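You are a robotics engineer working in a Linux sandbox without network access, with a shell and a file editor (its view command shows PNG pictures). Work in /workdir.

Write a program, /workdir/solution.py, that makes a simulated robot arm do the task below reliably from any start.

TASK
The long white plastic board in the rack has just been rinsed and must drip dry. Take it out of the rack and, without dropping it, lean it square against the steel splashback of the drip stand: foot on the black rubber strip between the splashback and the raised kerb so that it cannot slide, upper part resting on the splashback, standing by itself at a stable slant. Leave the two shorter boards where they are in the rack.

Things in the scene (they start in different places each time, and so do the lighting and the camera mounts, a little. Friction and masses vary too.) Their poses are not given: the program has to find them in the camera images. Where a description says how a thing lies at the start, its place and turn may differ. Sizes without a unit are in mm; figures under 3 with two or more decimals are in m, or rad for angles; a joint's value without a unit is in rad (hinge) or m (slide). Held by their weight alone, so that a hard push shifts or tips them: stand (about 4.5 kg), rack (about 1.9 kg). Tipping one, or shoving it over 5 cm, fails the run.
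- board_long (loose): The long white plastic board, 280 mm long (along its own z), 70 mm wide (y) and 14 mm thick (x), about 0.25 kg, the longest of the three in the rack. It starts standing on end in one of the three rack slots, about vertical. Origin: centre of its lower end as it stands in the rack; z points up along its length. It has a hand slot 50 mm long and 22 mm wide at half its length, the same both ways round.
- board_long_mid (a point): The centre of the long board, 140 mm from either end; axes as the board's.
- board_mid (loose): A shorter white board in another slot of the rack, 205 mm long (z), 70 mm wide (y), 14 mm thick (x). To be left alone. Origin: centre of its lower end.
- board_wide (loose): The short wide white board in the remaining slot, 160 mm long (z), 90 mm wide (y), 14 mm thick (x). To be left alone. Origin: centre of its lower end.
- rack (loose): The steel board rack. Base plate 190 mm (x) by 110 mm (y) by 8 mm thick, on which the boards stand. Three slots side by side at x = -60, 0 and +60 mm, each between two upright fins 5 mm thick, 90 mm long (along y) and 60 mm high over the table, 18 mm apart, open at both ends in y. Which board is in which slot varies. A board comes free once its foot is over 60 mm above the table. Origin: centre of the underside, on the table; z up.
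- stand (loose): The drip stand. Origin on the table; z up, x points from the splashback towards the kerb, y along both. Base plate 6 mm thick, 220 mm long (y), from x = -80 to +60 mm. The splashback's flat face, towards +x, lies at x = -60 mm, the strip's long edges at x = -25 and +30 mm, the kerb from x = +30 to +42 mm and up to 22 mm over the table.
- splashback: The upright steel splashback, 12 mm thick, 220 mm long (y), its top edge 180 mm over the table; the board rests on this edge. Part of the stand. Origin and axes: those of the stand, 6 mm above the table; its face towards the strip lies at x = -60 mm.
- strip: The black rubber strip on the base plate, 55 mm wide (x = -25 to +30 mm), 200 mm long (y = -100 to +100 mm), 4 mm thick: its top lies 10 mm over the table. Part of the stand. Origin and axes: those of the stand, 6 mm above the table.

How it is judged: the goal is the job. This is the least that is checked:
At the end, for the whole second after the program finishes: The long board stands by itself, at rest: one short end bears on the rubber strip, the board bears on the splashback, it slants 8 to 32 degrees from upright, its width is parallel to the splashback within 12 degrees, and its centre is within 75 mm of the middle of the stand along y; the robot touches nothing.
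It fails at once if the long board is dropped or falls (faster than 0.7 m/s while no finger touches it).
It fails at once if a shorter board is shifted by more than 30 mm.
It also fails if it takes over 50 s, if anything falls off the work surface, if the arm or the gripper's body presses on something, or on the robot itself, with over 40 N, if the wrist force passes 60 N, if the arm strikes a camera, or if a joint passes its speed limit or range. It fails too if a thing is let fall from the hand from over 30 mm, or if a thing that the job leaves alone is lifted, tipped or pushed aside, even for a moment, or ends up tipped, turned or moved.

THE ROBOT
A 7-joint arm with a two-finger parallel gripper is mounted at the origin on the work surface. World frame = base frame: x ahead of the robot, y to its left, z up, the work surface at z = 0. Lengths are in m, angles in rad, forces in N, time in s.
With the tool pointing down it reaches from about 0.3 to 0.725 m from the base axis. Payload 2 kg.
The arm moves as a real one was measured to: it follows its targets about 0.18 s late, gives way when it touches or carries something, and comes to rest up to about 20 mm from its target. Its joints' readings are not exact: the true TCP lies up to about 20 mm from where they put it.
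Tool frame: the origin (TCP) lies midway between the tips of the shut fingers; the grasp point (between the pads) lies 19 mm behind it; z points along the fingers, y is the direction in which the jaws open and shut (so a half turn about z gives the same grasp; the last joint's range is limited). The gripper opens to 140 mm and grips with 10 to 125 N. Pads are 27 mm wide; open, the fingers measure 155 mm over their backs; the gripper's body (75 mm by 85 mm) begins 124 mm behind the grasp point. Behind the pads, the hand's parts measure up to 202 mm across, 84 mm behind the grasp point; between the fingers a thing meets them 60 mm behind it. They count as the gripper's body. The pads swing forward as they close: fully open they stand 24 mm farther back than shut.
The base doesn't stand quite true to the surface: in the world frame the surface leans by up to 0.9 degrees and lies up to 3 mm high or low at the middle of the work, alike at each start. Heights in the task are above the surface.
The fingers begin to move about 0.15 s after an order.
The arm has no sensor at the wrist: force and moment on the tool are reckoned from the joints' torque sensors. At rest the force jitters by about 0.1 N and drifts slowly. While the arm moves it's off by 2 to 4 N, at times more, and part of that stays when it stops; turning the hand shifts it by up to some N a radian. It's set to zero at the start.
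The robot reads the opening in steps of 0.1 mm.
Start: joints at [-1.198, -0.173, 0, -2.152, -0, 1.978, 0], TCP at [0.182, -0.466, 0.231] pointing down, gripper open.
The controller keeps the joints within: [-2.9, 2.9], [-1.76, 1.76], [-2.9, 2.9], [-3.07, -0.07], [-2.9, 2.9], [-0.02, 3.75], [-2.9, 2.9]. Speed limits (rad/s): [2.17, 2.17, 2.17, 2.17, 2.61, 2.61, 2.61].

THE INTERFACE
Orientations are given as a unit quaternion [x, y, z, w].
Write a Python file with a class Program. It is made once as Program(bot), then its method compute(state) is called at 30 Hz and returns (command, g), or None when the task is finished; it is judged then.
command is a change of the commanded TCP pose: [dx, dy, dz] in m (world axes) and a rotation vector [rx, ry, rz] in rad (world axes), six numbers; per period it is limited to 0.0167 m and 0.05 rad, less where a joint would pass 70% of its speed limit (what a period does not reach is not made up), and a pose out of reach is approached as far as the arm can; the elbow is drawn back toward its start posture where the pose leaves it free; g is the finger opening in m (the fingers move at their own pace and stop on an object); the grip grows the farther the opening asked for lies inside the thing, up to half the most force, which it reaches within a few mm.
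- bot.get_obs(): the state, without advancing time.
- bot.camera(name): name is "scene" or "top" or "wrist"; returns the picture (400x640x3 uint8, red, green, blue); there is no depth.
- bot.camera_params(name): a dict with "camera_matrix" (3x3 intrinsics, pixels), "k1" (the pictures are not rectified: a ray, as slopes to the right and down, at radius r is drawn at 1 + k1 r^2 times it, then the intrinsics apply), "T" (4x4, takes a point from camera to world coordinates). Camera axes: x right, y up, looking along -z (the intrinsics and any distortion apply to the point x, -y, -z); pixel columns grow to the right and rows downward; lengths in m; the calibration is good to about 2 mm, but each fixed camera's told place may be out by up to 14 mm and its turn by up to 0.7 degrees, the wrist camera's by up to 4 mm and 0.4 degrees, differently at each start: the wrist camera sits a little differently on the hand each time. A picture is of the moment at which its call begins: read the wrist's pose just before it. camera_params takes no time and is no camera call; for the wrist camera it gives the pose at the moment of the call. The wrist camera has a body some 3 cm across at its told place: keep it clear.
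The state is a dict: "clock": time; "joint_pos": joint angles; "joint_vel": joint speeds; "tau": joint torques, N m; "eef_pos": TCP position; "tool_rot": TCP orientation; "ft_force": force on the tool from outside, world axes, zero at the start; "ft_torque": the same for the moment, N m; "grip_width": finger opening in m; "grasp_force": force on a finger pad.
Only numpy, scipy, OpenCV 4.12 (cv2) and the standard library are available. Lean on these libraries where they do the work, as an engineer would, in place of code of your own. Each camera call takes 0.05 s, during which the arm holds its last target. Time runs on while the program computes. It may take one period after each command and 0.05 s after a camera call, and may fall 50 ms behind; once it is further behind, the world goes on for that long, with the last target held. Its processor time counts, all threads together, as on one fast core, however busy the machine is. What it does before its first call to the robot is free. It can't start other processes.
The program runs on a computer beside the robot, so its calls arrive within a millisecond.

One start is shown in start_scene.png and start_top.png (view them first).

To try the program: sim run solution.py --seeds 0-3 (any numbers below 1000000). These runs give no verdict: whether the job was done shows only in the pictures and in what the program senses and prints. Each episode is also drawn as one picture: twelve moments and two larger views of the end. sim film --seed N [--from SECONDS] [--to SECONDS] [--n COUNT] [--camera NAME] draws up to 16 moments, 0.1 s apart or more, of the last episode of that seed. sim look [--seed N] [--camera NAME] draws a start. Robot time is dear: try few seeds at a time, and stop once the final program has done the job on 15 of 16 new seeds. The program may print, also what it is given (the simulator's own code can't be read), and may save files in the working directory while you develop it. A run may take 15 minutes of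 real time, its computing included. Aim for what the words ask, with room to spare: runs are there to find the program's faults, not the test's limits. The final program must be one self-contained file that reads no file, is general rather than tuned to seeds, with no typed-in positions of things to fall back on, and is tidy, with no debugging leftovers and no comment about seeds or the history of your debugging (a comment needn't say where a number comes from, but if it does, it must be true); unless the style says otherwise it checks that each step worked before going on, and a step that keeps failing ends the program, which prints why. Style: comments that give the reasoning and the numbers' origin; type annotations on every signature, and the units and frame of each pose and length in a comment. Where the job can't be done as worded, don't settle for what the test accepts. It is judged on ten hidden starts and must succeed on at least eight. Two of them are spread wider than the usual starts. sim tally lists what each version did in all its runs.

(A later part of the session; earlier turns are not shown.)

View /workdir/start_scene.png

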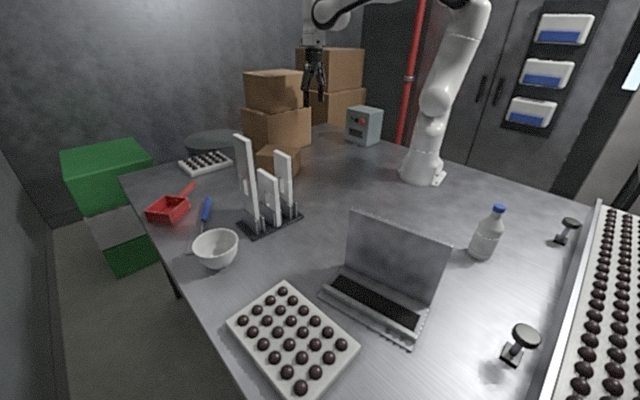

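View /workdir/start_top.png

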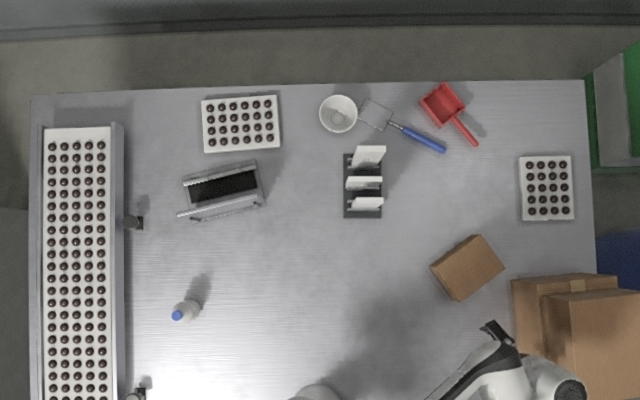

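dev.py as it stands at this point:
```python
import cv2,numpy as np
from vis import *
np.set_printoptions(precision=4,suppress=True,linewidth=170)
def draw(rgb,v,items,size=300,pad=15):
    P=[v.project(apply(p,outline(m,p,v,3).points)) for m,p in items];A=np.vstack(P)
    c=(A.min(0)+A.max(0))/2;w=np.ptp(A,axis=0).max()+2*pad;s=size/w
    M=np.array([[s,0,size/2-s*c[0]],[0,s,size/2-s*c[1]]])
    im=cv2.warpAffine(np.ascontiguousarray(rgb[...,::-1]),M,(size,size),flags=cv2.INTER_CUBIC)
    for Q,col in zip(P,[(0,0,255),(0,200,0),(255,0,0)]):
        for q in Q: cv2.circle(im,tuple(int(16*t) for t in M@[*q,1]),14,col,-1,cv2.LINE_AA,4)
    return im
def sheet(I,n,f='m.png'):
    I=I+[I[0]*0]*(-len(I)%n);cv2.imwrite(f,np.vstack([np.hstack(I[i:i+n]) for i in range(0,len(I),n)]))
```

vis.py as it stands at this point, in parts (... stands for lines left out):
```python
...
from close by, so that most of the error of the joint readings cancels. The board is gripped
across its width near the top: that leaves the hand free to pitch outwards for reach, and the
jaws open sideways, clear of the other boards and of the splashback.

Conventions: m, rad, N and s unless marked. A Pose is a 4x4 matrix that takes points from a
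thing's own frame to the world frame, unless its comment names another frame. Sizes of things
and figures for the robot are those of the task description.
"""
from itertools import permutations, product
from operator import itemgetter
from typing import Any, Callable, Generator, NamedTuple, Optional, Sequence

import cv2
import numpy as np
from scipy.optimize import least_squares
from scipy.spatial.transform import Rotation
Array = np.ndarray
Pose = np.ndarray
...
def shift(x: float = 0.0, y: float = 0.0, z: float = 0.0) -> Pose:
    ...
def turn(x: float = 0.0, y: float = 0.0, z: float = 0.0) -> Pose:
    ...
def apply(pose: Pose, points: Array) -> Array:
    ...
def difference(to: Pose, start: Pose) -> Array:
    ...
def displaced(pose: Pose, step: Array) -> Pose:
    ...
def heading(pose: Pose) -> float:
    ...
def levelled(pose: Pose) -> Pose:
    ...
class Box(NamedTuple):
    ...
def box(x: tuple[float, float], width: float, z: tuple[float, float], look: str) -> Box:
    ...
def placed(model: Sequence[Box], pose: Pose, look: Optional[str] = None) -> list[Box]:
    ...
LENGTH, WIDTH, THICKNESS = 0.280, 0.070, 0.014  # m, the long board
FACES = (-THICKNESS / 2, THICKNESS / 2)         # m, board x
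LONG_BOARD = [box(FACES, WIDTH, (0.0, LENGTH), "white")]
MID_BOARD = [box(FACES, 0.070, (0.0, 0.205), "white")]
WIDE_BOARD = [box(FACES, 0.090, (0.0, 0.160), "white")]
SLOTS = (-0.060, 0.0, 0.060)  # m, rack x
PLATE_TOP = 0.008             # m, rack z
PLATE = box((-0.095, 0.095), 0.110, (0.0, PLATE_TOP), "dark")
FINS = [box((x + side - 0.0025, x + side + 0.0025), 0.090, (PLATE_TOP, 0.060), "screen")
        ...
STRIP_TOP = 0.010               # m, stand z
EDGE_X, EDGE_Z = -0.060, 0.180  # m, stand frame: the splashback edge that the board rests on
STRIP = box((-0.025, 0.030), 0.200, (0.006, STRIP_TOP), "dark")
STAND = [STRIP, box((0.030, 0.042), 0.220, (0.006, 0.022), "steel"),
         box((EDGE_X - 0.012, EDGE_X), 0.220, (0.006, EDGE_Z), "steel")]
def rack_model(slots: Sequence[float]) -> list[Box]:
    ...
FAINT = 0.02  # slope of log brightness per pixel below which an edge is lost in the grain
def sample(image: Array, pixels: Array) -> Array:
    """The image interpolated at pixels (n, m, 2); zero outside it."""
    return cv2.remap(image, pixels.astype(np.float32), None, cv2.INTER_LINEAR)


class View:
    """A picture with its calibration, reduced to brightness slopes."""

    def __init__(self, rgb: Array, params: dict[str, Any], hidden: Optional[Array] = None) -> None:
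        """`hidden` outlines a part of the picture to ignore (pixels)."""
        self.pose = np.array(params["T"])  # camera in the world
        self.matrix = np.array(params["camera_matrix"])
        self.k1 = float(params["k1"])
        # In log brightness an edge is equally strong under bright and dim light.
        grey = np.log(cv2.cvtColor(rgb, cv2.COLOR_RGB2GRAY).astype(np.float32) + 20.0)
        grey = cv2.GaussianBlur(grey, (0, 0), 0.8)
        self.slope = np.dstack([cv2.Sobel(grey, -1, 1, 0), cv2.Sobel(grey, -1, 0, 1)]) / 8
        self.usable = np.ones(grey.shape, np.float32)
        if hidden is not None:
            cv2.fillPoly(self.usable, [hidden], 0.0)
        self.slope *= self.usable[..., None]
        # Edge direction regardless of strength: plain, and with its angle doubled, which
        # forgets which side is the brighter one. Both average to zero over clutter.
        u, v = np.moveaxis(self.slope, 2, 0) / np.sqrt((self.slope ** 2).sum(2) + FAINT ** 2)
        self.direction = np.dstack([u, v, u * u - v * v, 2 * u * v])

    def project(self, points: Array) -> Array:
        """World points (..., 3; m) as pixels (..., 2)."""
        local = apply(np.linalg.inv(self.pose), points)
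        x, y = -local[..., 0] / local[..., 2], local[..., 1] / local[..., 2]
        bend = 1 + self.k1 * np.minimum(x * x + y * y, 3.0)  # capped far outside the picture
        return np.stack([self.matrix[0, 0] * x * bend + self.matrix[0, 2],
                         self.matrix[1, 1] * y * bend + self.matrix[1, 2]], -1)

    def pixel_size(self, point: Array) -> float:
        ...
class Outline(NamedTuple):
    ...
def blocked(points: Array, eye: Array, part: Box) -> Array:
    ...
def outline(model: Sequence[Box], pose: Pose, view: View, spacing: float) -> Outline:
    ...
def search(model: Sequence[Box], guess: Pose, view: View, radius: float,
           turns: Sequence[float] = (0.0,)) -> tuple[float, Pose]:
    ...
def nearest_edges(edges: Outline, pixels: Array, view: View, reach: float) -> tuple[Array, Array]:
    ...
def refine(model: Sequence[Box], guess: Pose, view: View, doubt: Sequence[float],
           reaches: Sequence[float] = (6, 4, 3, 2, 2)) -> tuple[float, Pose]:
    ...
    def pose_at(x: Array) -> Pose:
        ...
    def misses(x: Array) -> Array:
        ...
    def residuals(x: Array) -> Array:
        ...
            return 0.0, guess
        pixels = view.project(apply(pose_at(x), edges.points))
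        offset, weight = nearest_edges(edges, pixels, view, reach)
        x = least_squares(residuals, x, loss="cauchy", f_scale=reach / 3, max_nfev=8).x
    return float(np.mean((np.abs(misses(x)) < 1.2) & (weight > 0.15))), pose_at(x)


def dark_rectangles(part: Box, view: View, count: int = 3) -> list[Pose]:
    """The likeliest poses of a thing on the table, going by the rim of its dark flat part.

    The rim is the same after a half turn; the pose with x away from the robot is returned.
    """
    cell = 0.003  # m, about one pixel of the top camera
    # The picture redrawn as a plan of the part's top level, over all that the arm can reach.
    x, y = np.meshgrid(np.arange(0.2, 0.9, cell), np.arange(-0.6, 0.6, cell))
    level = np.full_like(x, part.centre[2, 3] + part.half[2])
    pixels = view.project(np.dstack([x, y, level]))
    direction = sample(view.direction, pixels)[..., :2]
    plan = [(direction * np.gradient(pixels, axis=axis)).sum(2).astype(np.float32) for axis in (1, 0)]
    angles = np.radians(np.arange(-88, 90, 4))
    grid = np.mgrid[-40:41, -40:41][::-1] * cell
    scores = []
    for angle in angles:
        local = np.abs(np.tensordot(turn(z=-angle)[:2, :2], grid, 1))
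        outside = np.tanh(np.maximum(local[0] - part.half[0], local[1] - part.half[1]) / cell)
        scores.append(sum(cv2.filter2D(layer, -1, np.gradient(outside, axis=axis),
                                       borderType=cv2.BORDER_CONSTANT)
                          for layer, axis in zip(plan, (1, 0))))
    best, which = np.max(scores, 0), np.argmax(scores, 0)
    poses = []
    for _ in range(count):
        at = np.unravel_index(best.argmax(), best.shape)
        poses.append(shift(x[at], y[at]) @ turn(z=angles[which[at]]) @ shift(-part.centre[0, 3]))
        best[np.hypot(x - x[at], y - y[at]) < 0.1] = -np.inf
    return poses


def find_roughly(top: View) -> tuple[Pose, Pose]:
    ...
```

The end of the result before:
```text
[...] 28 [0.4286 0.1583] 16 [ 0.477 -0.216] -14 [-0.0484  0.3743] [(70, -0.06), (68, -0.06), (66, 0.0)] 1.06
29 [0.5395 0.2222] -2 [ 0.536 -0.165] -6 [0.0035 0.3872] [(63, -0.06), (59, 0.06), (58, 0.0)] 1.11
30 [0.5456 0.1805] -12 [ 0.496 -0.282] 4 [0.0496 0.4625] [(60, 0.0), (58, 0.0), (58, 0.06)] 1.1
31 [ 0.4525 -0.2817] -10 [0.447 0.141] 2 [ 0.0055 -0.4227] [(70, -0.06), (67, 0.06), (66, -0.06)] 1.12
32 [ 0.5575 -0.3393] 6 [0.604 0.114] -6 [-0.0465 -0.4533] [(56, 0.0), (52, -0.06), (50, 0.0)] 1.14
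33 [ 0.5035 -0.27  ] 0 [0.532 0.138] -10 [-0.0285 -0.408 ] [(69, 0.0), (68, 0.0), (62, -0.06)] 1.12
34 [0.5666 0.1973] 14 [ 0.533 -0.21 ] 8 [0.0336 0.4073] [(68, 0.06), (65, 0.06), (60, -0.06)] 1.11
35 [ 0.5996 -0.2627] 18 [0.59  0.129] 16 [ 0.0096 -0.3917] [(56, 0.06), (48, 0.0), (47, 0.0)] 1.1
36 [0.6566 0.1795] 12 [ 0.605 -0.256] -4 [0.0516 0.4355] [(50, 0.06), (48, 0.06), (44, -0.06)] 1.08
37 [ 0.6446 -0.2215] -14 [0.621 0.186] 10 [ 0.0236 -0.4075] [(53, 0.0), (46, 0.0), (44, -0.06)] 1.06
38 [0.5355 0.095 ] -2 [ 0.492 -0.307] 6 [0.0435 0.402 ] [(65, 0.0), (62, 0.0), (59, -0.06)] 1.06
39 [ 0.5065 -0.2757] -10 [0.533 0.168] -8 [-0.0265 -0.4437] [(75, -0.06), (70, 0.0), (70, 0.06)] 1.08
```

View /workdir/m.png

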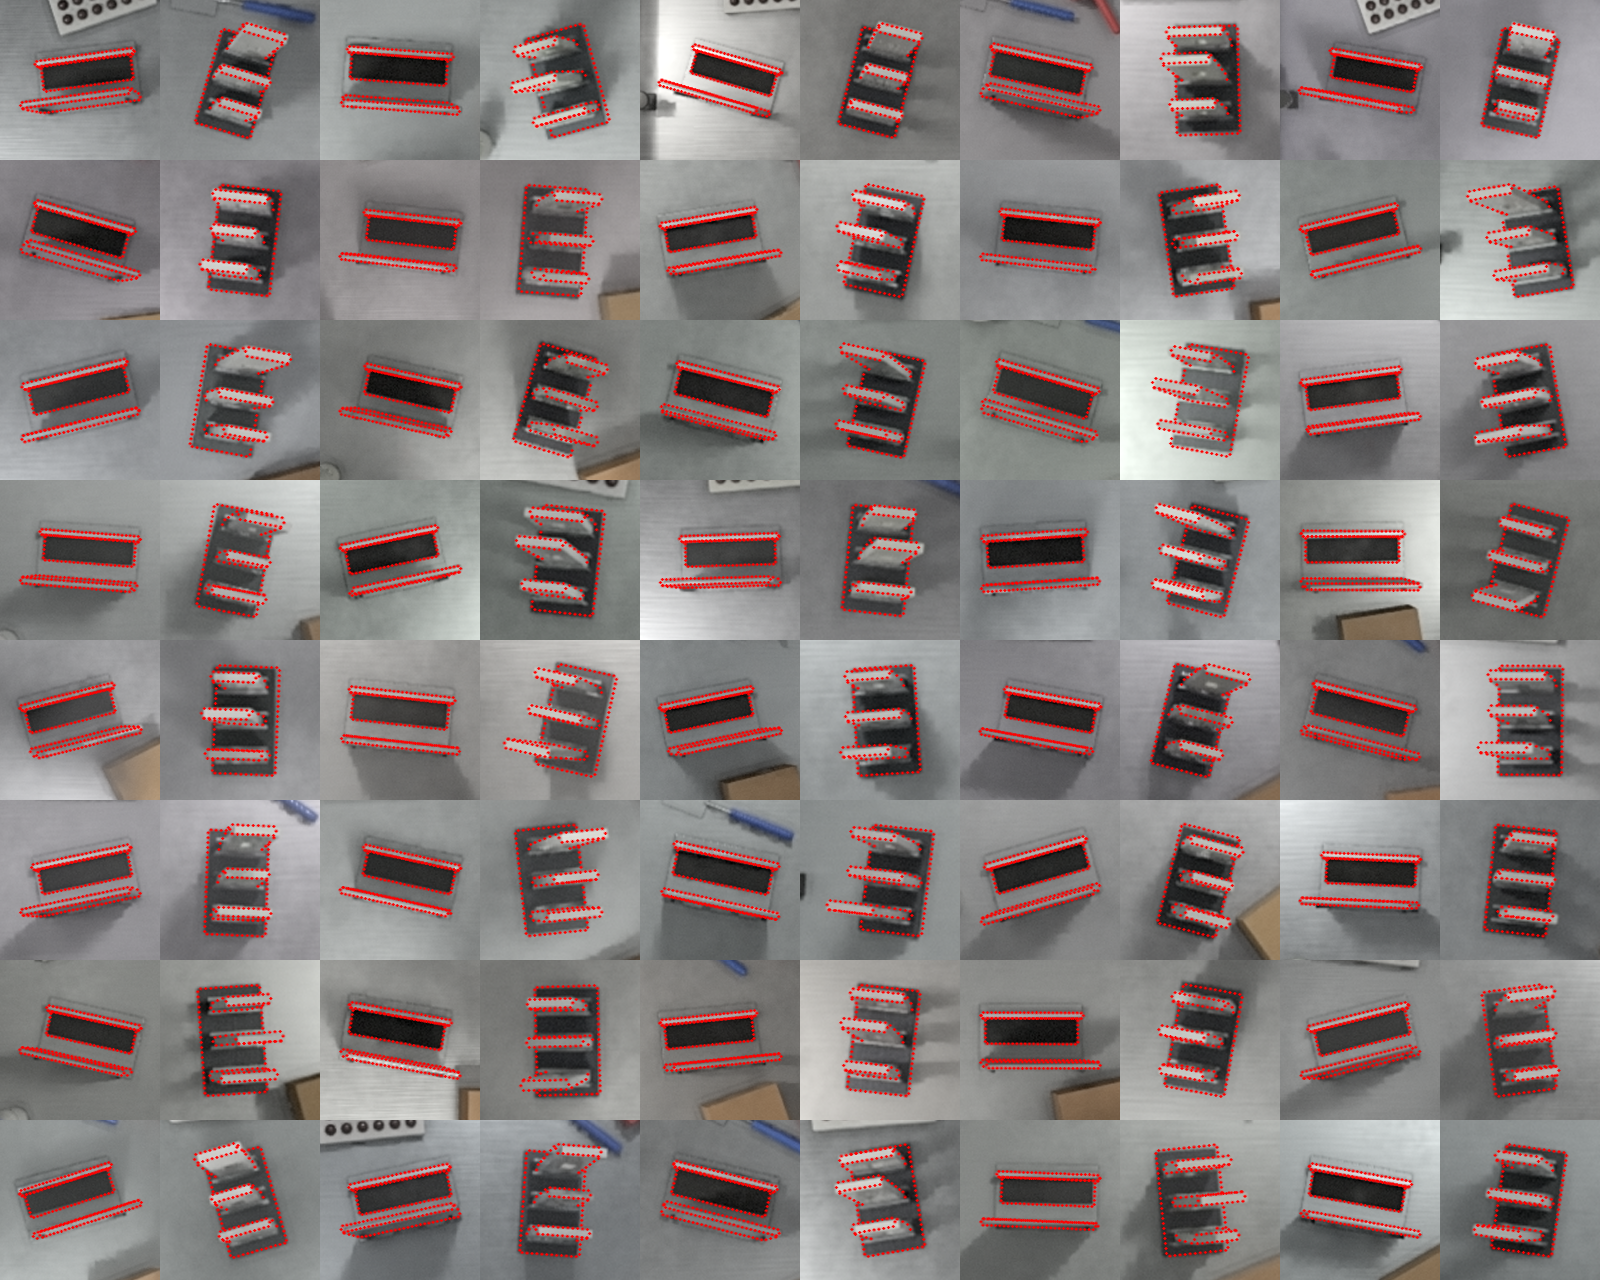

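```bash
cd /workdir; cat > mot.py <<'E'


# ---------------------------------------------------------------- the arm

Command = tuple[Array, float]  # change of the TCP pose (m and rad, world axes), opening (m)
Steps = Generator[Command, None, Any]

RATE = 30                 # Hz
LAG = 6                   # periods by which the arm follows late (0.18 s, rounded up)
OPEN = 0.140              # m, the full opening
PAD_CENTRE = 0.019        # m, from the grasp point to the TCP along tool z
FREE = np.ones(6)         # world axes along which the arm's lasting error is trimmed away:
LEVEL = np.array([1, 1, 0, 1, 1, 1])  # all, all but the height, or none
HELD = np.zeros(6)


class Failure(Exception):
    """A step did not work, and the job cannot go on."""


def stretch(tcp: Pose) -> float:
    """Rough distance (m) from shoulder to wrist centre for a TCP pose in the world.

    The lengths are a Franka arm's, which this arm's joint and TCP readings match: shoulder
    0.333 m up, wrist centre 0.351 m behind the TCP and 0.088 m off the tool's axis.
    """
    axis = tcp[:3, 2]
    arm = tcp[:3, 3] - 0.351 * axis - [0.0, 0.0, 0.333]
    across = arm - (arm @ axis) * axis
    return float(np.linalg.norm(arm - 0.088 * across / np.linalg.norm(across)))


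class Arm:
    """Smooth TCP moves, with a slow integrator against the arm's sag and joint friction."""

    def __init__(self, state: dict[str, Any]) -> None:
        self.state = state
        self.opening = OPEN                            # m, as ordered
        self.sent = self.tcp                           # the controller's target, world frame
        self.goals = deque([self.tcp] * LAG, LAG)      # wanted TCP poses, the newest last
        self.trim = np.zeros(6)                        # m and rad, world axes
        self.forces = deque([np.zeros(3)], 3)          # N, world axes

    @property
    def tcp(self) -> Pose:
        """The TCP in the world, as the joints read."""
        return shift(*self.state["eef_pos"]) @ turn(*Rotation.from_quat(self.state["tool_rot"]).as_rotvec())

    @property
    def force(self) -> Array:
        """Force on the tool (N, world axes), averaged over 0.1 s."""
        return np.mean(self.forces, 0)

    def step(self, goal: Pose, trimmed: Array) -> Steps:
        """Head for the TCP pose `goal` (world) for one period."""
        error = difference(self.goals[0], self.tcp)
        # A gain of 2 per second is well damped at this lag; the limits cover the stated sag.
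        limit = np.repeat([0.025, 0.06], 3)
        self.trim = np.clip(self.trim + 2.0 / RATE * trimmed * error, -limit, limit)
        self.goals.append(goal)
        change = difference(displaced(goal, self.trim), self.sent)
        self.sent = displaced(self.sent, change)
        yield change, self.opening
        self.forces.append(np.array(self.state["ft_force"]))

    def wait(self, seconds: float, trimmed: Array = FREE) -> Steps:
        """Stay at the present goal."""
        for _ in range(round(seconds * RATE)):
            yield from self.step(self.goals[-1], trimmed)

    def move(self, goal: Pose, speed: float, trimmed: Array = FREE) -> Steps:
        """Go straight to a TCP pose (world) at a mean speed (m/s), easing in and out."""
        start, force = self.goals[-1], self.force
        change = difference(goal, start)
        seconds = max(np.linalg.norm(change[:3]) / speed, np.linalg.norm(change[3:]) / 0.6, 0.4)
        for phase in np.linspace(0, np.pi, int(seconds * RATE) + 1)[1:]:
            # At speed the error is mostly lag, which is not to be trimmed.
            slow = speed * np.sin(phase) < 0.08
            pose = displaced(start, change * (1 - np.cos(phase)) / 2)
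            yield from self.step(pose, trimmed if slow else HELD)
            if np.linalg.norm(self.force - force) > 18.0:  # N; far over the reading's own error
                yield from self.step(self.goals[0], HELD)
                raise Failure("the hand met something on its way")

    def feel(self, path: Sequence[Pose], normal: Array, threshold: float, trimmed: Array) -> Steps:
        """Follow TCP poses (world, one per period) until the force along `normal` (world) has
        risen by `threshold` (N); returns whether it did."""
        force = self.force
        for pose in path:
            yield from self.step(pose, trimmed)
            if (self.force - force) @ normal > threshold:
                yield from self.step(self.goals[0], HELD)  # take back what is still under way
                return True
        return False


# ---------------------------------------------------------------- the job

# The grasp point lies 32 mm under the board's top: the whole pad is on the board, the top
# is 28 mm short of the hand, and the fingertips stay 24 mm over the next longest board.
GRIP_HEIGHT = LENGTH - 0.032  # m, board z
LIFT = 0.100                  # m; takes the foot 48 mm over the fins
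# The foot's rear edge may lie from -25 to +17 mm before the foot leaves the strip or meets
# the kerb. A little beyond the middle gives 19 degrees, near the middle of the allowed slant.
FOOT_X = -0.001               # m, stand x
HEEL = shift(-THICKNESS / 2)  # that rear edge, in the board's frame
CLEARANCE = np.radians(3.5)   # the board is set down this much too upright, 11 mm off the edge
HOVER = 0.020                 # m, the foot over the strip before it feels its way down
GOOD_FIT = 0.5                # share of a model's edges that must be found to trust its pose
TRIES = 3


def grip_pose(pitch: float) -> Pose:
    """The TCP in the board's frame: jaws across the width, fingers `pitch` (rad) outwards."""
    return shift(z=GRIP_HEIGHT) @ turn(y=-pitch) @ turn(x=np.pi) @ shift(z=PAD_CENTRE)


def leaning_slant(foot_x: float) -> float:
    """Slant (rad) of a board on the splashback whose heel is at foot_x (m, stand frame)."""
    return float(np.arctan2(foot_x - EDGE_X, EDGE_Z - STRIP_TOP))


def slant(board: Pose) -> float:
    """How far (rad) a board, given in the stand's frame, leans towards the splashback."""
    return float(np.arctan2(-board[0, 2], board[2, 2]))


def on_strip(short_by: float = 0.0) -> Pose:
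    """The board in the stand's frame with its heel in place, `short_by` (rad) from leaning."""
    return shift(FOOT_X, 0.0, STRIP_TOP) @ turn(y=short_by - leaning_slant(FOOT_X)) @ np.linalg.inv(HEEL)


def choose_pitch(board: Pose, stand: Pose) -> float:
    """The grip's pitch (rad) that neither stretches the arm at the rack nor folds it at the stand."""
    def cost(pitch: float) -> float:
        # The elbow is straight at 0.72 m and at its stop at 0.20 m; keep well inside both.
        over = stretch(shift(z=LIFT) @ board @ grip_pose(pitch)) - 0.66
        under = 0.28 - stretch(stand @ on_strip() @ grip_pose(pitch))
        # Other things being equal, 0.2 rad gives the wrist camera a good view of the board's face.
        return max(over, under, 0.0) + 0.01 * abs(pitch - 0.2)

    return float(min(np.radians(np.arange(0, 31)), key=cost))


class Program:
    """The job, written as a generator that yields one command per period."""

    def __init__(self, bot: Any) -> None:
        cv2.setNumThreads(1)
        self.bot = bot
        self.arm = Arm(bot.get_obs())
        self.steps = self.job()

    def compute(self, state: dict[str, Any]) -> Optional[Command]:
        self.arm.state = state
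        try:
            return next(self.steps, None)
        except Failure as failure:
            print(f"Stopped: {failure}.")
            return None

    def look(self, camera: str) -> View:
        """A picture; in the wrist camera's, the fingers and the hand are blanked out."""
        self.arm.state = self.bot.get_obs()
        params = self.bot.camera_params(camera)
        view = View(self.bot.camera(camera), params)
        if camera == "wrist":
            # Tool frame (m): the pads' corners nearest the camera, and the rim of the hand.
            gap = self.arm.state["grip_width"] / 2 - 0.003
            marks = np.array([[-0.018, gap, -0.01], [-0.018, -gap, -0.01], [-0.018, 0.0, -0.14]])
            (left, tips), (right, _), (_, palm) = view.project(apply(self.arm.tcp, marks)).astype(int)
            for region in (np.s_[tips:, :left], np.s_[tips:, right:], np.s_[palm:]):
                view.blank(region)
        return view

    def job(self) -> Steps:
        top, scene = self.look("top"), self.look("scene")
        stand, rack = find_roughly(top)
        # The side view shows the boards' heights, and so which is in which slot.
        votes = {slots: search(rack_model(slots), rack, top, 0.008)[0]
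                 + search(rack_model(slots), rack, scene, 0.048)[0] for slots in permutations(SLOTS)}
        stand = yield from self.survey_stand(stand)
        board, pitch = yield from self.survey_rack(rack, votes, stand)
        held = yield from self.pick(board, pitch)
        yield from self.carry(held, stand)
        held, stand = yield from self.line_up(held, stand)
        yield from self.lean(held, stand)
        yield from self.let_go(held, stand)

    def survey_stand(self, stand: Pose) -> Steps:
        """Measure the stand's pose (world) with the wrist camera, given a rough one."""
        start = self.arm.tcp
        height = PLATE_TOP + LENGTH + 0.05  # m; the TCP passes over the long board
        yield from self.arm.move(shift(z=height + 0.02 - start[2, 3]) @ start, 0.2)
        for _ in range(TRIES):
            # From here the camera sees the whole strip over the splashback's edge.
            above = levelled(stand) @ shift(-0.03, 0.0, height) @ turn(x=np.pi)
            yield from self.arm.move(above, 0.25)
            yield from self.arm.wait(0.6)
            view = self.look("wrist")
            guess = search(STAND, stand, view, 0.052, np.radians([-3, 0, 3]))[1]
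            share, found = refine(STAND, guess, view, [0.02, 0.02, 0.02, 0.02, 0.02, 0.05])
            if share > GOOD_FIT:
                return found
            stand = stand @ shift(0.015)
        raise Failure("the wrist camera cannot make out the stand")

    def survey_rack(self, rack: Pose, votes: dict[tuple[float, ...], float], stand: Pose) -> Steps:
        """Hover over the long board; returns its pose (world) and the grip's pitch (rad)."""
        slots = max(votes, key=votes.get)
        for _ in range(TRIES):
            board = levelled(rack @ shift(slots[0], 0.0, PLATE_TOP))
            pitch = choose_pitch(board, stand)
            yield from self.arm.move(shift(z=LIFT) @ board @ grip_pose(pitch), 0.22)
            yield from self.arm.wait(0.6)
            view = self.look("wrist")
            matches = {order: search(rack_model(order), rack, view, 0.048) for order in votes}
            slots = max(votes, key=lambda order: votes[order] + matches[order][0])
            share, rack = refine(rack_model(slots), matches[slots][1], view,
                                 [0.02, 0.02, 0.02, 0.02, 0.02, 0.05])
            if share > GOOD_FIT:
                break
        else:
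            raise Failure("the wrist camera cannot make out the rack")
        in_slot = shift(slots[0], 0.0, PLATE_TOP)
        board = rack @ in_slot
        pitch = choose_pitch(board, stand)
        model = LONG_BOARD + placed(rack_model(slots)[1:], np.linalg.inv(in_slot), "screen")
        for _ in range(TRIES):
            yield from self.arm.move(shift(z=0.05) @ board @ grip_pose(pitch), 0.07)
            yield from self.arm.wait(0.6)
            view = self.look("wrist")
            share, found = refine(model, search(model, board, view, 0.012)[1], view,
                                  [0.003, 0.01, 0.003, 0.01, 0.03, 0.03])
            if share > GOOD_FIT:
                return found, pitch
        raise Failure("the wrist camera cannot make out the long board")

    def pick(self, board: Pose, pitch: float) -> Steps:
        """Grip the board (world pose) and lift it clear; returns its pose in the tool frame."""
        arm = self.arm
        arm.opening = WIDTH + 0.04
        yield from arm.move(board @ grip_pose(pitch), 0.05)
        yield from arm.wait(0.7)
        self.look("wrist")
        for arm.opening in np.linspace(arm.opening, WIDTH - 0.012, 24):
            yield from arm.wait(1 / RATE, HELD)
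        yield from arm.wait(0.4, HELD)
        if abs(arm.state["grip_width"] - WIDTH) > 0.006 or arm.state["grasp_force"] < 10:
            raise Failure("the fingers did not close on the board")
        held = np.linalg.inv(arm.tcp) @ board
        self.look("wrist")
        yield from arm.move(shift(z=LIFT) @ arm.goals[-1], 0.05)
        yield from arm.wait(0.3)
        share, held = self.measure_held(held, self.look("wrist"), [])
        return held

    def measure_held(self, held: Pose, view: View, around: Sequence[Box]) -> tuple[float, Pose]:
        board = self.arm.tcp @ held
        model = LONG_BOARD + placed(around, np.linalg.inv(board), "screen")
        model = placed(model, shift(z=-GRIP_HEIGHT))
        share, found = refine(model, board @ shift(z=GRIP_HEIGHT), view, [0.003, 0.005, 0.002, 0.02, 0.04, 0.02])
        return share, np.linalg.inv(self.arm.tcp) @ found @ shift(z=-GRIP_HEIGHT)

    def carry(self, held: Pose, stand: Pose) -> Steps:
        arm, grip = self.arm, np.linalg.inv(held)
        board = arm.goals[-1] @ held
        side = np.sign((np.linalg.inv(board) @ stand)[1, 3])
        ready = on_strip(CLEARANCE)
        yield from arm.move(board @ shift(y=side * 0.11) @ grip, 0.11)
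        yield from arm.move(stand @ shift(0.01, -side * 0.17, LIFT) @ ready @ grip, 0.15)
        yield from arm.move(stand @ shift(0.01, 0.0, 0.06) @ ready @ grip, 0.14)

    def line_up(self, held: Pose, stand: Pose) -> Steps:
        arm = self.arm
        for _ in range(2):
            yield from arm.move(stand @ shift(z=HOVER) @ on_strip(CLEARANCE) @ np.linalg.inv(held), 0.05)
            yield from arm.wait(0.7)
            view = self.look("wrist")
            share, held = self.measure_held(held, view, placed(STAND, stand))
            model = STAND + placed(LONG_BOARD, np.linalg.inv(stand) @ arm.tcp @ held, "screen")
            refine(model, stand, view, [0.005, 0.005, 0.005, 0.01, 0.01, 0.02])
        return held, stand

    def lean(self, held: Pose, stand: Pose) -> Steps:
        arm = self.arm
        start = arm.goals[-1]
        down = [shift(z=-depth) @ start for depth in np.arange(0, HOVER + 0.025, 0.015 / RATE)]
        if not (yield from arm.feel(down, stand[:3, 2], 4.0, LEVEL)):
            raise Failure("the foot did not meet the strip")
        yield from arm.wait(0.4, HELD)
        self.look("wrist")
        heel = arm.tcp @ held @ HEEL
        start = np.linalg.inv(heel) @ arm.goals[-1]
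        over = [heel @ turn(y=-angle) @ start for angle in np.arange(0, CLEARANCE + 0.05, 0.04 / RATE)]
        print((yield from arm.feel(over, stand[:3, 0], 3.0, HELD)))
        yield from arm.wait(0.4, HELD)
        self.look("wrist")

    def let_go(self, held: Pose, stand: Pose) -> Steps:
        arm = self.arm
        board = arm.tcp @ held
        for arm.opening in np.linspace(arm.opening, WIDTH + 0.01, 20):
            yield from arm.wait(1 / RATE, HELD)
        arm.opening = OPEN
        yield from arm.wait(0.5, HELD)
        self.look("wrist")
        yield from arm.move(shift(*(0.08 * board[:3, 2])) @ arm.goals[-1], 0.08, HELD)
        yield from arm.wait(0.4, HELD)
        for name in ("wrist", "scene"):
            view = self.look(name)
            rel = np.linalg.inv(stand) @ board
            model = STAND + placed(LONG_BOARD, rel, "screen")
            _, seen = refine(model, search(model, stand, view, 0.04)[1], view, [0.02, 0.02, 0.02, 0.02, 0.02, 0.05])
            _, found = refine(LONG_BOARD + placed(STAND, np.linalg.inv(rel), "screen"), seen @ on_strip(), view, [.01, .01, .001, .01, .05, .03])
            rel = np.linalg.inv(seen) @ found
            print(name, (rel @ HEEL)[:3, 3], np.degrees([slant(rel), heading(rel)]))
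E
python3 - <<'E'
s=open('vis.py').read()
s=s.replace('''params: dict[str, Any], hidden: Optional[Array] = None) -> None:
        """`hidden` outlines a part of the picture to ignore (pixels)."""
''','''params: dict[str, Any]) -> None:
''').replace('''        if hidden is not None:
            cv2.fillPoly(self.usable, [hidden], 0.0)
        self.slope *= self.usable[..., None]
''','').replace('''    def project(self''','''    def blank(self, region: Any) -> None:
        """Ignore a slice (rows, columns) of the picture."""
        self.usable[region] = self.slope[region] = self.direction[region] = 0

    def project(self''').replace('from itertools','from collections import deque\nfrom itertools').replace('Callable, ','')
open('vis.py','w').write(s)
E
cat > wrap.py <<'E'

import pickle, os
np.set_printoptions(precision=4,suppress=True,linewidth=170)
_P,_refine,_View,_cp=Program,refine,View,choose_pitch
REC={'views':[],'fits':[],'log':[]}
class View(_View):
    def __init__(s,rgb,p):
        super().__init__(rgb,p); s.i=len(REC['views']); REC['views'].append([rgb,p])
def refine(model,guess,view,doubt,*a):
    sh,p=_refine(model,guess,view,doubt,*a)
    REC['fits'].append((view.i,[tuple(b) for b in model],guess,p,sh,doubt))
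    return sh,p
def choose_pitch(b,s):
    REC['pitch']=_cp(b,s); return REC['pitch']
class Program(_P):
    def look(s,c):
        v=super().look(c); REC['views'][-1]+=[c,s.arm.state,v.usable>0]; return v
    def compute(s,st):
        r=super().compute(st)
        g=s.steps;n=[]
        while g is not None: n.append(g.__name__); g=g.gi_yieldfrom
        REC['log'].append((st,s.arm.goals[-1],s.arm.trim.copy(),'/'.join(n[1:-1])))
        if r is None:
            s.look('scene')
            pickle.dump(REC,open('d/r_%d.pkl'%(int(abs(REC['views'][0][1]['k1'])*1e7)),'wb')); print('id',int(abs(REC['views'][0][1]['k1'])*1e7))
        return r
E
cat > show.py <<'E'
from dev import *
import pickle,sys
I=[]
for a in sys.argv[1:]:
    R=pickle.load(open(f'd/r_{a}.pkl','rb'));print(a,'pitch',np.degrees(R.get('pitch',0)))
    for i,m,g,p,sh,_ in R['fits']:
        rgb,par,c,st,us=R['views'][i];v=View(rgb,par);v.blank(~us);m=[Box(*b) for b in m];d=difference(p,g)
        print(i,c,round(st['clock'],1),'share %.2f'%sh,p[:3,3],(d[:3]*1e3).round(1),np.degrees(d[3:]).round(1))
        I.append(draw(rgb,v,[(m,p)],400))
sheet(I,4)
E
cat vis.py mot.py > solution.py; cat solution.py wrap.py > trial.py; sim run trial.py --seeds 0; python3 show.py $(ls -t d | head -1 | tr -dc 0-9)
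```

View /workdir/m.png

```text
seed 0: ran (21.28 s, 1.23 s of it while the program computed)
  peaks (forces smoothed over 0.04 s; joint_speed as a share of its limit): {'wrist_N': 18.16, 'joint_speed': 0.44}
  printed:
    Stopped: the hand met something on its way.
    id 865313
seed 0 drawn, picture: /workdir/pics/film_2_0.png
1 run
865313 pitch 11.0
2 wrist 5.8 share 0.57 [ 0.6698  0.2403 -0.0231] [  5.3   0.7 -23.1] [ 0.7 -0.2 -0.8]
3 wrist 8.7 share 0.83 [ 0.6182 -0.2441  0.0071] [ 0.2 -2.1  7.1] [-1.5 -0.5 -1.9]
4 wrist 10.0 share 0.92 [ 0.6758 -0.2587  0.0147] [ 0.6 -0.3 -1.4] [ 0.5 -0.   0.1]
7 wrist 15.3 share 0.91 [ 0.6782 -0.255   0.3647] [1.  0.9 0.9] [ 0.1 -0.2 -0. ]
```

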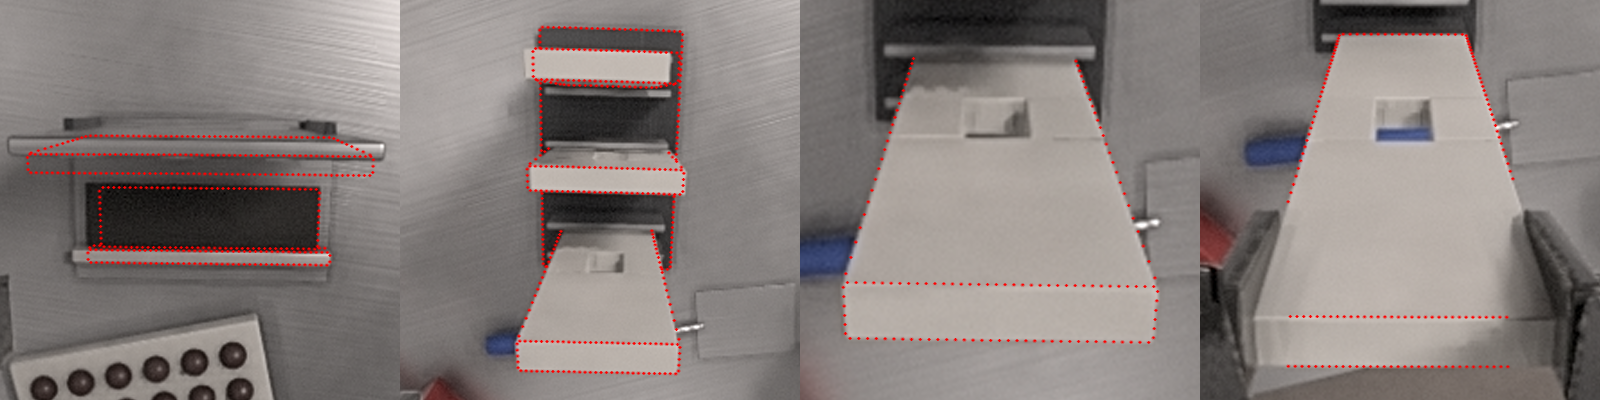

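```bash
cd /workdir; python3 - <<'E'
s=open('vis.py').read()
s=s.replace('''def dark_rectangles(''','''def measure(model: Sequence[Box], guess: Pose, view: View) -> tuple[float, Pose]:
    """As refine(), for a thing on the table whose guessed pose (world) may be 50 mm out.

    The joint readings may put the table 20 mm too high or low, which changes the thing's size
    in the picture, so the fit is started from several heights.
    """
    starts = [search(model, shift(z=height - guess[2, 3]) @ levelled(guess), view, 0.052,
                     np.radians([-2.0, 2.0]))[1] for height in np.linspace(-0.024, 0.024, 5)]
    return max((refine(model, start, view, [0.02, 0.02, 0.02, 0.02, 0.02, 0.05])
                for start in starts), key=itemgetter(0))


def dark_rectangles(''',1)
open('vis.py','w').write(s)
E
cat > t2.py <<'E'
from dev import *
import pickle,time
R=pickle.load(open('d/r_865313.pkl','rb'))
def V(i):
    rgb,par,c,st,us=R['views'][i];v=View(rgb,par);v.blank(~us);return v
st,ra=find_roughly(V(0));v=V(2);print(st[:3,3],ra[:3,3])
for h in np.linspace(-.024,.024,5):
    t=time.process_time();sc,g=search(STAND,shift(z=h)@st,v,.052,np.radians([-2,2]));t1=time.process_time();sh,p=refine(STAND,g,v,[.02]*5+[.05]);print(h,sc,sh,p[:3,3],p[:3,2],t1-t,time.process_time()-t1)
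sh,p=measure(STAND,st,v)
for s in permutations(SLOTS): print(s,[round(search(rack_model(s),ra,V(i),r)[0]) for i,r in [(0,.008),(1,.048),(3,.048)]])
a=draw(R['views'][2][0],v,[(STAND,p)],800)
W=[R['views'][i][0][...,::-1]//np.where(R['views'][i][4],1,2).astype('u1')[...,None] for i in (2,5,7,8)]
cv2.imwrite('m.png',np.hstack([a,np.vstack(W[:2]),np.vstack(W[2:])]))
for k,(s,g,tr,n) in enumerate(R['log']):
    if k%6==0 and s['clock']>9.5:
        T=shift(*s['eef_pos'])@turn(*Rotation.from_quat(s['tool_rot']).as_rotvec());e=difference(T,R['log'][k-6][1])
        print('%.1f'%s['clock'],n,s['eef_pos'].round(3),(e[:3]*1e3).round(1),np.degrees(e[3:]).round(1),s['ft_force'].round(1),round(s['grip_width'],4),round(s['grasp_force']))
E
OMP_NUM_THREADS=1 python3 t2.py
```

View /workdir/m.png

```text
[0.6445 0.2517 0.    ] [ 0.614 -0.222  0.   ]
-0.024 129.6058606286307 0.5601023017902813 [ 0.6719  0.2267 -0.0247] [-0.0045 -0.0081  1.    ] 0.03076602999999989 0.04685185000000014
-0.012 134.0214276902609 0.5663265306122449 [ 0.6698  0.2404 -0.0232] [-0.0034 -0.0089  1.    ] 0.02489359999999996 0.04667336
0.0 133.2228667154458 0.6761229314420804 [0.6621 0.2342 0.0085] [ 0.0243 -0.004   0.9997] 0.02670307999999988 0.04802141999999998
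0.012000000000000004 136.65508999994006 0.6713947990543735 [0.662  0.2341 0.0089] [ 0.0248 -0.0046  0.9997] 0.02715632000000001 0.04562953000000003
0.024 137.46398882876753 0.7296650717703349 [0.6628 0.2343 0.0077] [-0.0233  0.0053  0.9997] 0.028564880000000237 0.04824138999999983
(-0.06, 0.0, 0.06) [42, 60, 69]
(-0.06, 0.06, 0.0) [48, 68, 101]
(0.0, -0.06, 0.06) [41, 61, 72]
(0.0, 0.06, -0.06) [41, 59, 81]
(0.06, -0.06, 0.0) [57, 80, 113]
(0.06, 0.0, -0.06) [46, 71, 86]
9.6 survey_rack/wait [ 0.683 -0.256  0.291] [ 6.   1.3 -4.2] [ 1.  -0.2  0.8] [-4.3 -1.2 -1.8] 0.1399 0
9.8 survey_rack/wait [ 0.682 -0.258  0.289] [ 5.2 -0.4 -5.9] [ 0.6 -0.   0.8] [-3.5 -2.  -0.8] 0.1399 0
10.0 pick/move [ 0.681 -0.259  0.292] [ 4.2 -1.6 -3.3] [ 0.3 -0.1  0.9] [-4.7 -2.2 -1.1] 0.1399 0
10.3 pick/move [ 0.679 -0.258  0.295] [ 2.1 -0.9 -0.4] [ 0.1 -0.1  0.6] [-3.  -2.1 -1.1] 0.1301 0
10.5 pick/move [ 0.678 -0.258  0.291] [ 1.  -0.3  1.7] [ 0.  -0.1  0.4] [-3.4  0.1 -0.3] 0.11 0
10.7 pick/move [ 0.678 -0.257  0.277] [ 0.7 -0.2  2. ] [-0.1 -0.1  0.2] [-2.6 -0.9 -0.2] 0.11 0
10.9 pick/move [ 0.677 -0.256  0.26 ] [-0.7  0.1  1. ] [-0.2  0.1  0.1] [-4.2  0.4  0.4] 0.11 0
11.1 pick/wait [ 0.675 -0.256  0.247] [-2.4  0.5 -0.3] [-0.2  0.2  0. ] [-4.1 -0.6 -2.7] 0.11 0
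11.3 pick/wait [ 0.674 -0.255  0.242] [-3.2  0.5 -1.5] [-0.2  0.2 -0. ] [-5.1 -1.1 -2.9] 0.11 0
11.5 pick/wait [ 0.675 -0.256  0.243] [-2.8  0.3 -1.4] [-0.2  0.1 -0. ] [-5.3 -0.9 -2.9] 0.11 0
11.7 pick/wait [ 0.675 -0.256  0.243] [-2.6  0.4 -1.3] [-0.1  0.1 -0. ] [-5.2 -0.7 -2.6] 0.11 0
11.9 pick/wait [ 0.675 -0.255  0.243] [-2.5  0.5 -1.3] [-0.1  0.1  0. ] [-4.7 -0.7 -2.8] 0.11 0
12.1 pick/wait [ 0.675 -0.255  0.243] [-2.5  0.6 -1.3] [-0.1  0.1  0. ] [-4.8 -0.8 -2.9] 0.1018 0
12.3 pick/wait [ 0.675 -0.255  0.243] [-2.4  0.6 -1.3] [-0.1  0.   0. ] [-4.8 -0.5 -2.8] 0.0882 0
12.5 pick/wait [ 0.675 -0.255  0.243] [-2.4  0.7 -1.3] [-0.  0.  0.] [-4.7 -0.5 -2.8] 0.0747 0
12.7 pick/wait [ 0.676 -0.255  0.243] [-1.6  0.9 -0.8] [-0.1 -0.1  0. ] [-4.4 -0.5 -3.7] 0.0687 64
12.9 pick/wait [ 0.676 -0.255  0.243] [-1.7  0.9 -0.8] [-0.  -0.1  0. ] [-4.3 -0.3 -3.8] 0.0687 64
13.2 pick/move [ 0.676 -0.255  0.243] [-1.7  0.8 -0.8] [-0.  -0.1  0. ] [-4.1 -0.3 -3.4] 0.0687 64
13.4 pick/move [ 0.676 -0.255  0.243] [-1.7  0.8 -1.9] [-0.  -0.1  0. ] [-4.3 -0.5 -3.4] 0.0687 64
13.6 pick/move [ 0.676 -0.255  0.244] [-1.5  0.7 -7.4] [-0.  -0.1  0. ] [-4.5 -0.5 -6.3] 0.0687 64
13.8 pick/move [ 0.677 -0.255  0.249] [ -0.4   0.6 -12.1] [-0.  -0.2  0. ] [-4.1 -0.1 -7.1] 0.0687 64
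14.0 pick/move [ 0.677 -0.255  0.265] [-0.1  0.5 -9.8] [ 0.  -0.1  0. ] [-6.3  1.  -4.8] 0.0687 64
14.2 pick/move [ 0.677 -0.256  0.286] [-0.   0.4 -4.1] [ 0.1 -0.   0. ] [-4.8 -0.5 -4.4] 0.0687 64
14.4 pick/move [ 0.679 -0.256  0.307] [ 1.7 -0.2  1.6] [-0.1 -0.4  0. ] [-3.9 -1.2 -4.4] 0.0687 64
14.6 pick/move [ 0.679 -0.256  0.326] [1.8 0.1 5.4] [-0.2 -0.7  0.1] [-4.  -1.1 -5.8] 0.0687 64
14.8 pick/move [ 0.677 -0.255  0.338] [-0.7  1.   5.8] [-0.1 -0.5  0.1] [-3.5 -0.1 -5.8] 0.0687 64
15.0 pick/move [ 0.676 -0.255  0.345] [-1.   0.9  4.2] [-0.  -0.3  0. ] [-3.7 -0.4 -5.5] 0.0687 64
15.2 pick/wait [ 0.678 -0.256  0.346] [0.5 0.1 1.9] [ 0.  -0.1  0. ] [-4.5 -0.8 -4.5] 0.0687 64
15.4 carry/move [ 0.679 -0.256  0.344] [ 1.8 -0.5 -0.3] [ 0.1 -0.   0. ] [-4.3 -1.5 -4.8] 0.0687 64
15.6 carry/move [ 0.68  -0.255  0.343] [ 1.9 -0.6 -0.6] [ 0.1 -0.  -0. ] [-3.8 -2.  -4.7] 0.0687 64
15.8 carry/move [ 0.684 -0.243  0.343] [ 0.8 -5.5 -0.5] [ 0.3 -0.1 -0.1] [-5.6 -2.4 -4.8] 0.0687 64
16.0 carry/move [ 0.694 -0.212  0.343] [ 0.8 -5.6 -0.3] [ 0.4 -0.1 -0.1] [-2.9 -1.1 -4.5] 0.0687 64
16.2 carry/move [ 0.704 -0.175  0.343] [ 0.3 -0.8 -0. ] [ 0.4 -0.   0.1] [-4.1  0.2 -2.8] 0.0687 64
16.4 carry/move [ 0.71  -0.151  0.343] [0.  2.6 0.1] [0.3 0.  0.2] [-4.   0.3 -4.9] 0.0687 64
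16.6 carry/move [ 0.712 -0.147  0.343] [1.2 2.1 0.3] [ 0.2  0.2 -0. ] [-3.  -0.4 -5.2] 0.0687 64
16.8 carry/move [ 0.712 -0.139  0.34 ] [ 7.1 -7.8  0.6] [ 0.2  1.2 -1.5] [-2.8 -1.8 -4.7] 0.0687 64
17.0 carry/move [ 0.713 -0.109  0.335] [ 18.  -10.6   1.2] [ 0.   1.4 -2.4] [-3.2 -1.1 -2.5] 0.0687 64
17.2 carry/move [ 0.703 -0.065  0.33 ] [20.9 -8.9  3.8] [-0.4  1.7 -2.6] [-3.7 -2.2 -4.2] 0.0687 64
17.4 carry/move [ 0.686 -0.018  0.323] [17.2 -5.8  4.2] [-0.5  2.  -2.5] [-4.6 -2.3 -4.8] 0.0687 64
17.6 carry/move [0.668 0.021 0.314] [11.1 -4.4  1.8] [-0.5  2.4 -2.4] [-5.4 -0.9 -7.1] 0.0687 64
17.8 carry/move [0.654 0.049 0.306] [ 5.1 -2.8 -1.2] [-0.5  2.1 -1.8] [-4.9  0.4 -5.2] 0.0687 64
18.0 carry/move [0.643 0.061 0.302] [-2.6 -0.4 -3.7] [-0.5  1.3 -0.8] [-2.7 -1.7 -3.8] 0.0687 64
18.2 carry/move [0.639 0.068 0.301] [-5.8 -4.2 -2.3] [-0.6  0.5  0. ] [-4.8 -3.8 -5. ] 0.0687 64
18.4 carry/move [0.635 0.095 0.296] [-6.1 -6.7 -0.7] [-0.2  0.3  1.2] [-4.1 -4.4 -3.3] 0.0687 64
18.6 carry/move [0.626 0.138 0.289] [-10.   -4.4   1.3] [-0.2  0.2  1.4] [-4.8 -1.2 -6.5] 0.0687 64
18.8 carry/move [0.616 0.181 0.281] [-14.3  -3.1   2.9] [-0.4  0.1  1.4] [-4.5 -1.2 -5.3] 0.0687 64
19.0 carry/move [0.61  0.212 0.272] [-16.5  -3.7   0.3] [-0.5  0.   1.2] [-3.6 -1.8 -5.1] 0.0687 64
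19.2 line_up/move [0.61  0.226 0.264] [-14.7  -3.5  -3.9] [-0.5  0.   0.8] [-4.8  0.2 -5.5] 0.0687 64
19.4 line_up/move [0.617 0.229 0.262] [-7.1 -1.4 -2.2] [-0.3 -0.1  0.3] [-4.9 -1.2 -5.8] 0.0687 64
19.6 line_up/move [0.622 0.229 0.257] [ 1.4 -1.1  6.1] [-0.2 -0.4  0. ] [-5.8 -0.5  1. ] 0.0687 65
19.8 line_up/move [0.623 0.23  0.257] [ 5.6  0.4 20.8] [-0.3 -0.7 -0.1] [-10.4  -2.5   9.9] 0.0687 65
```

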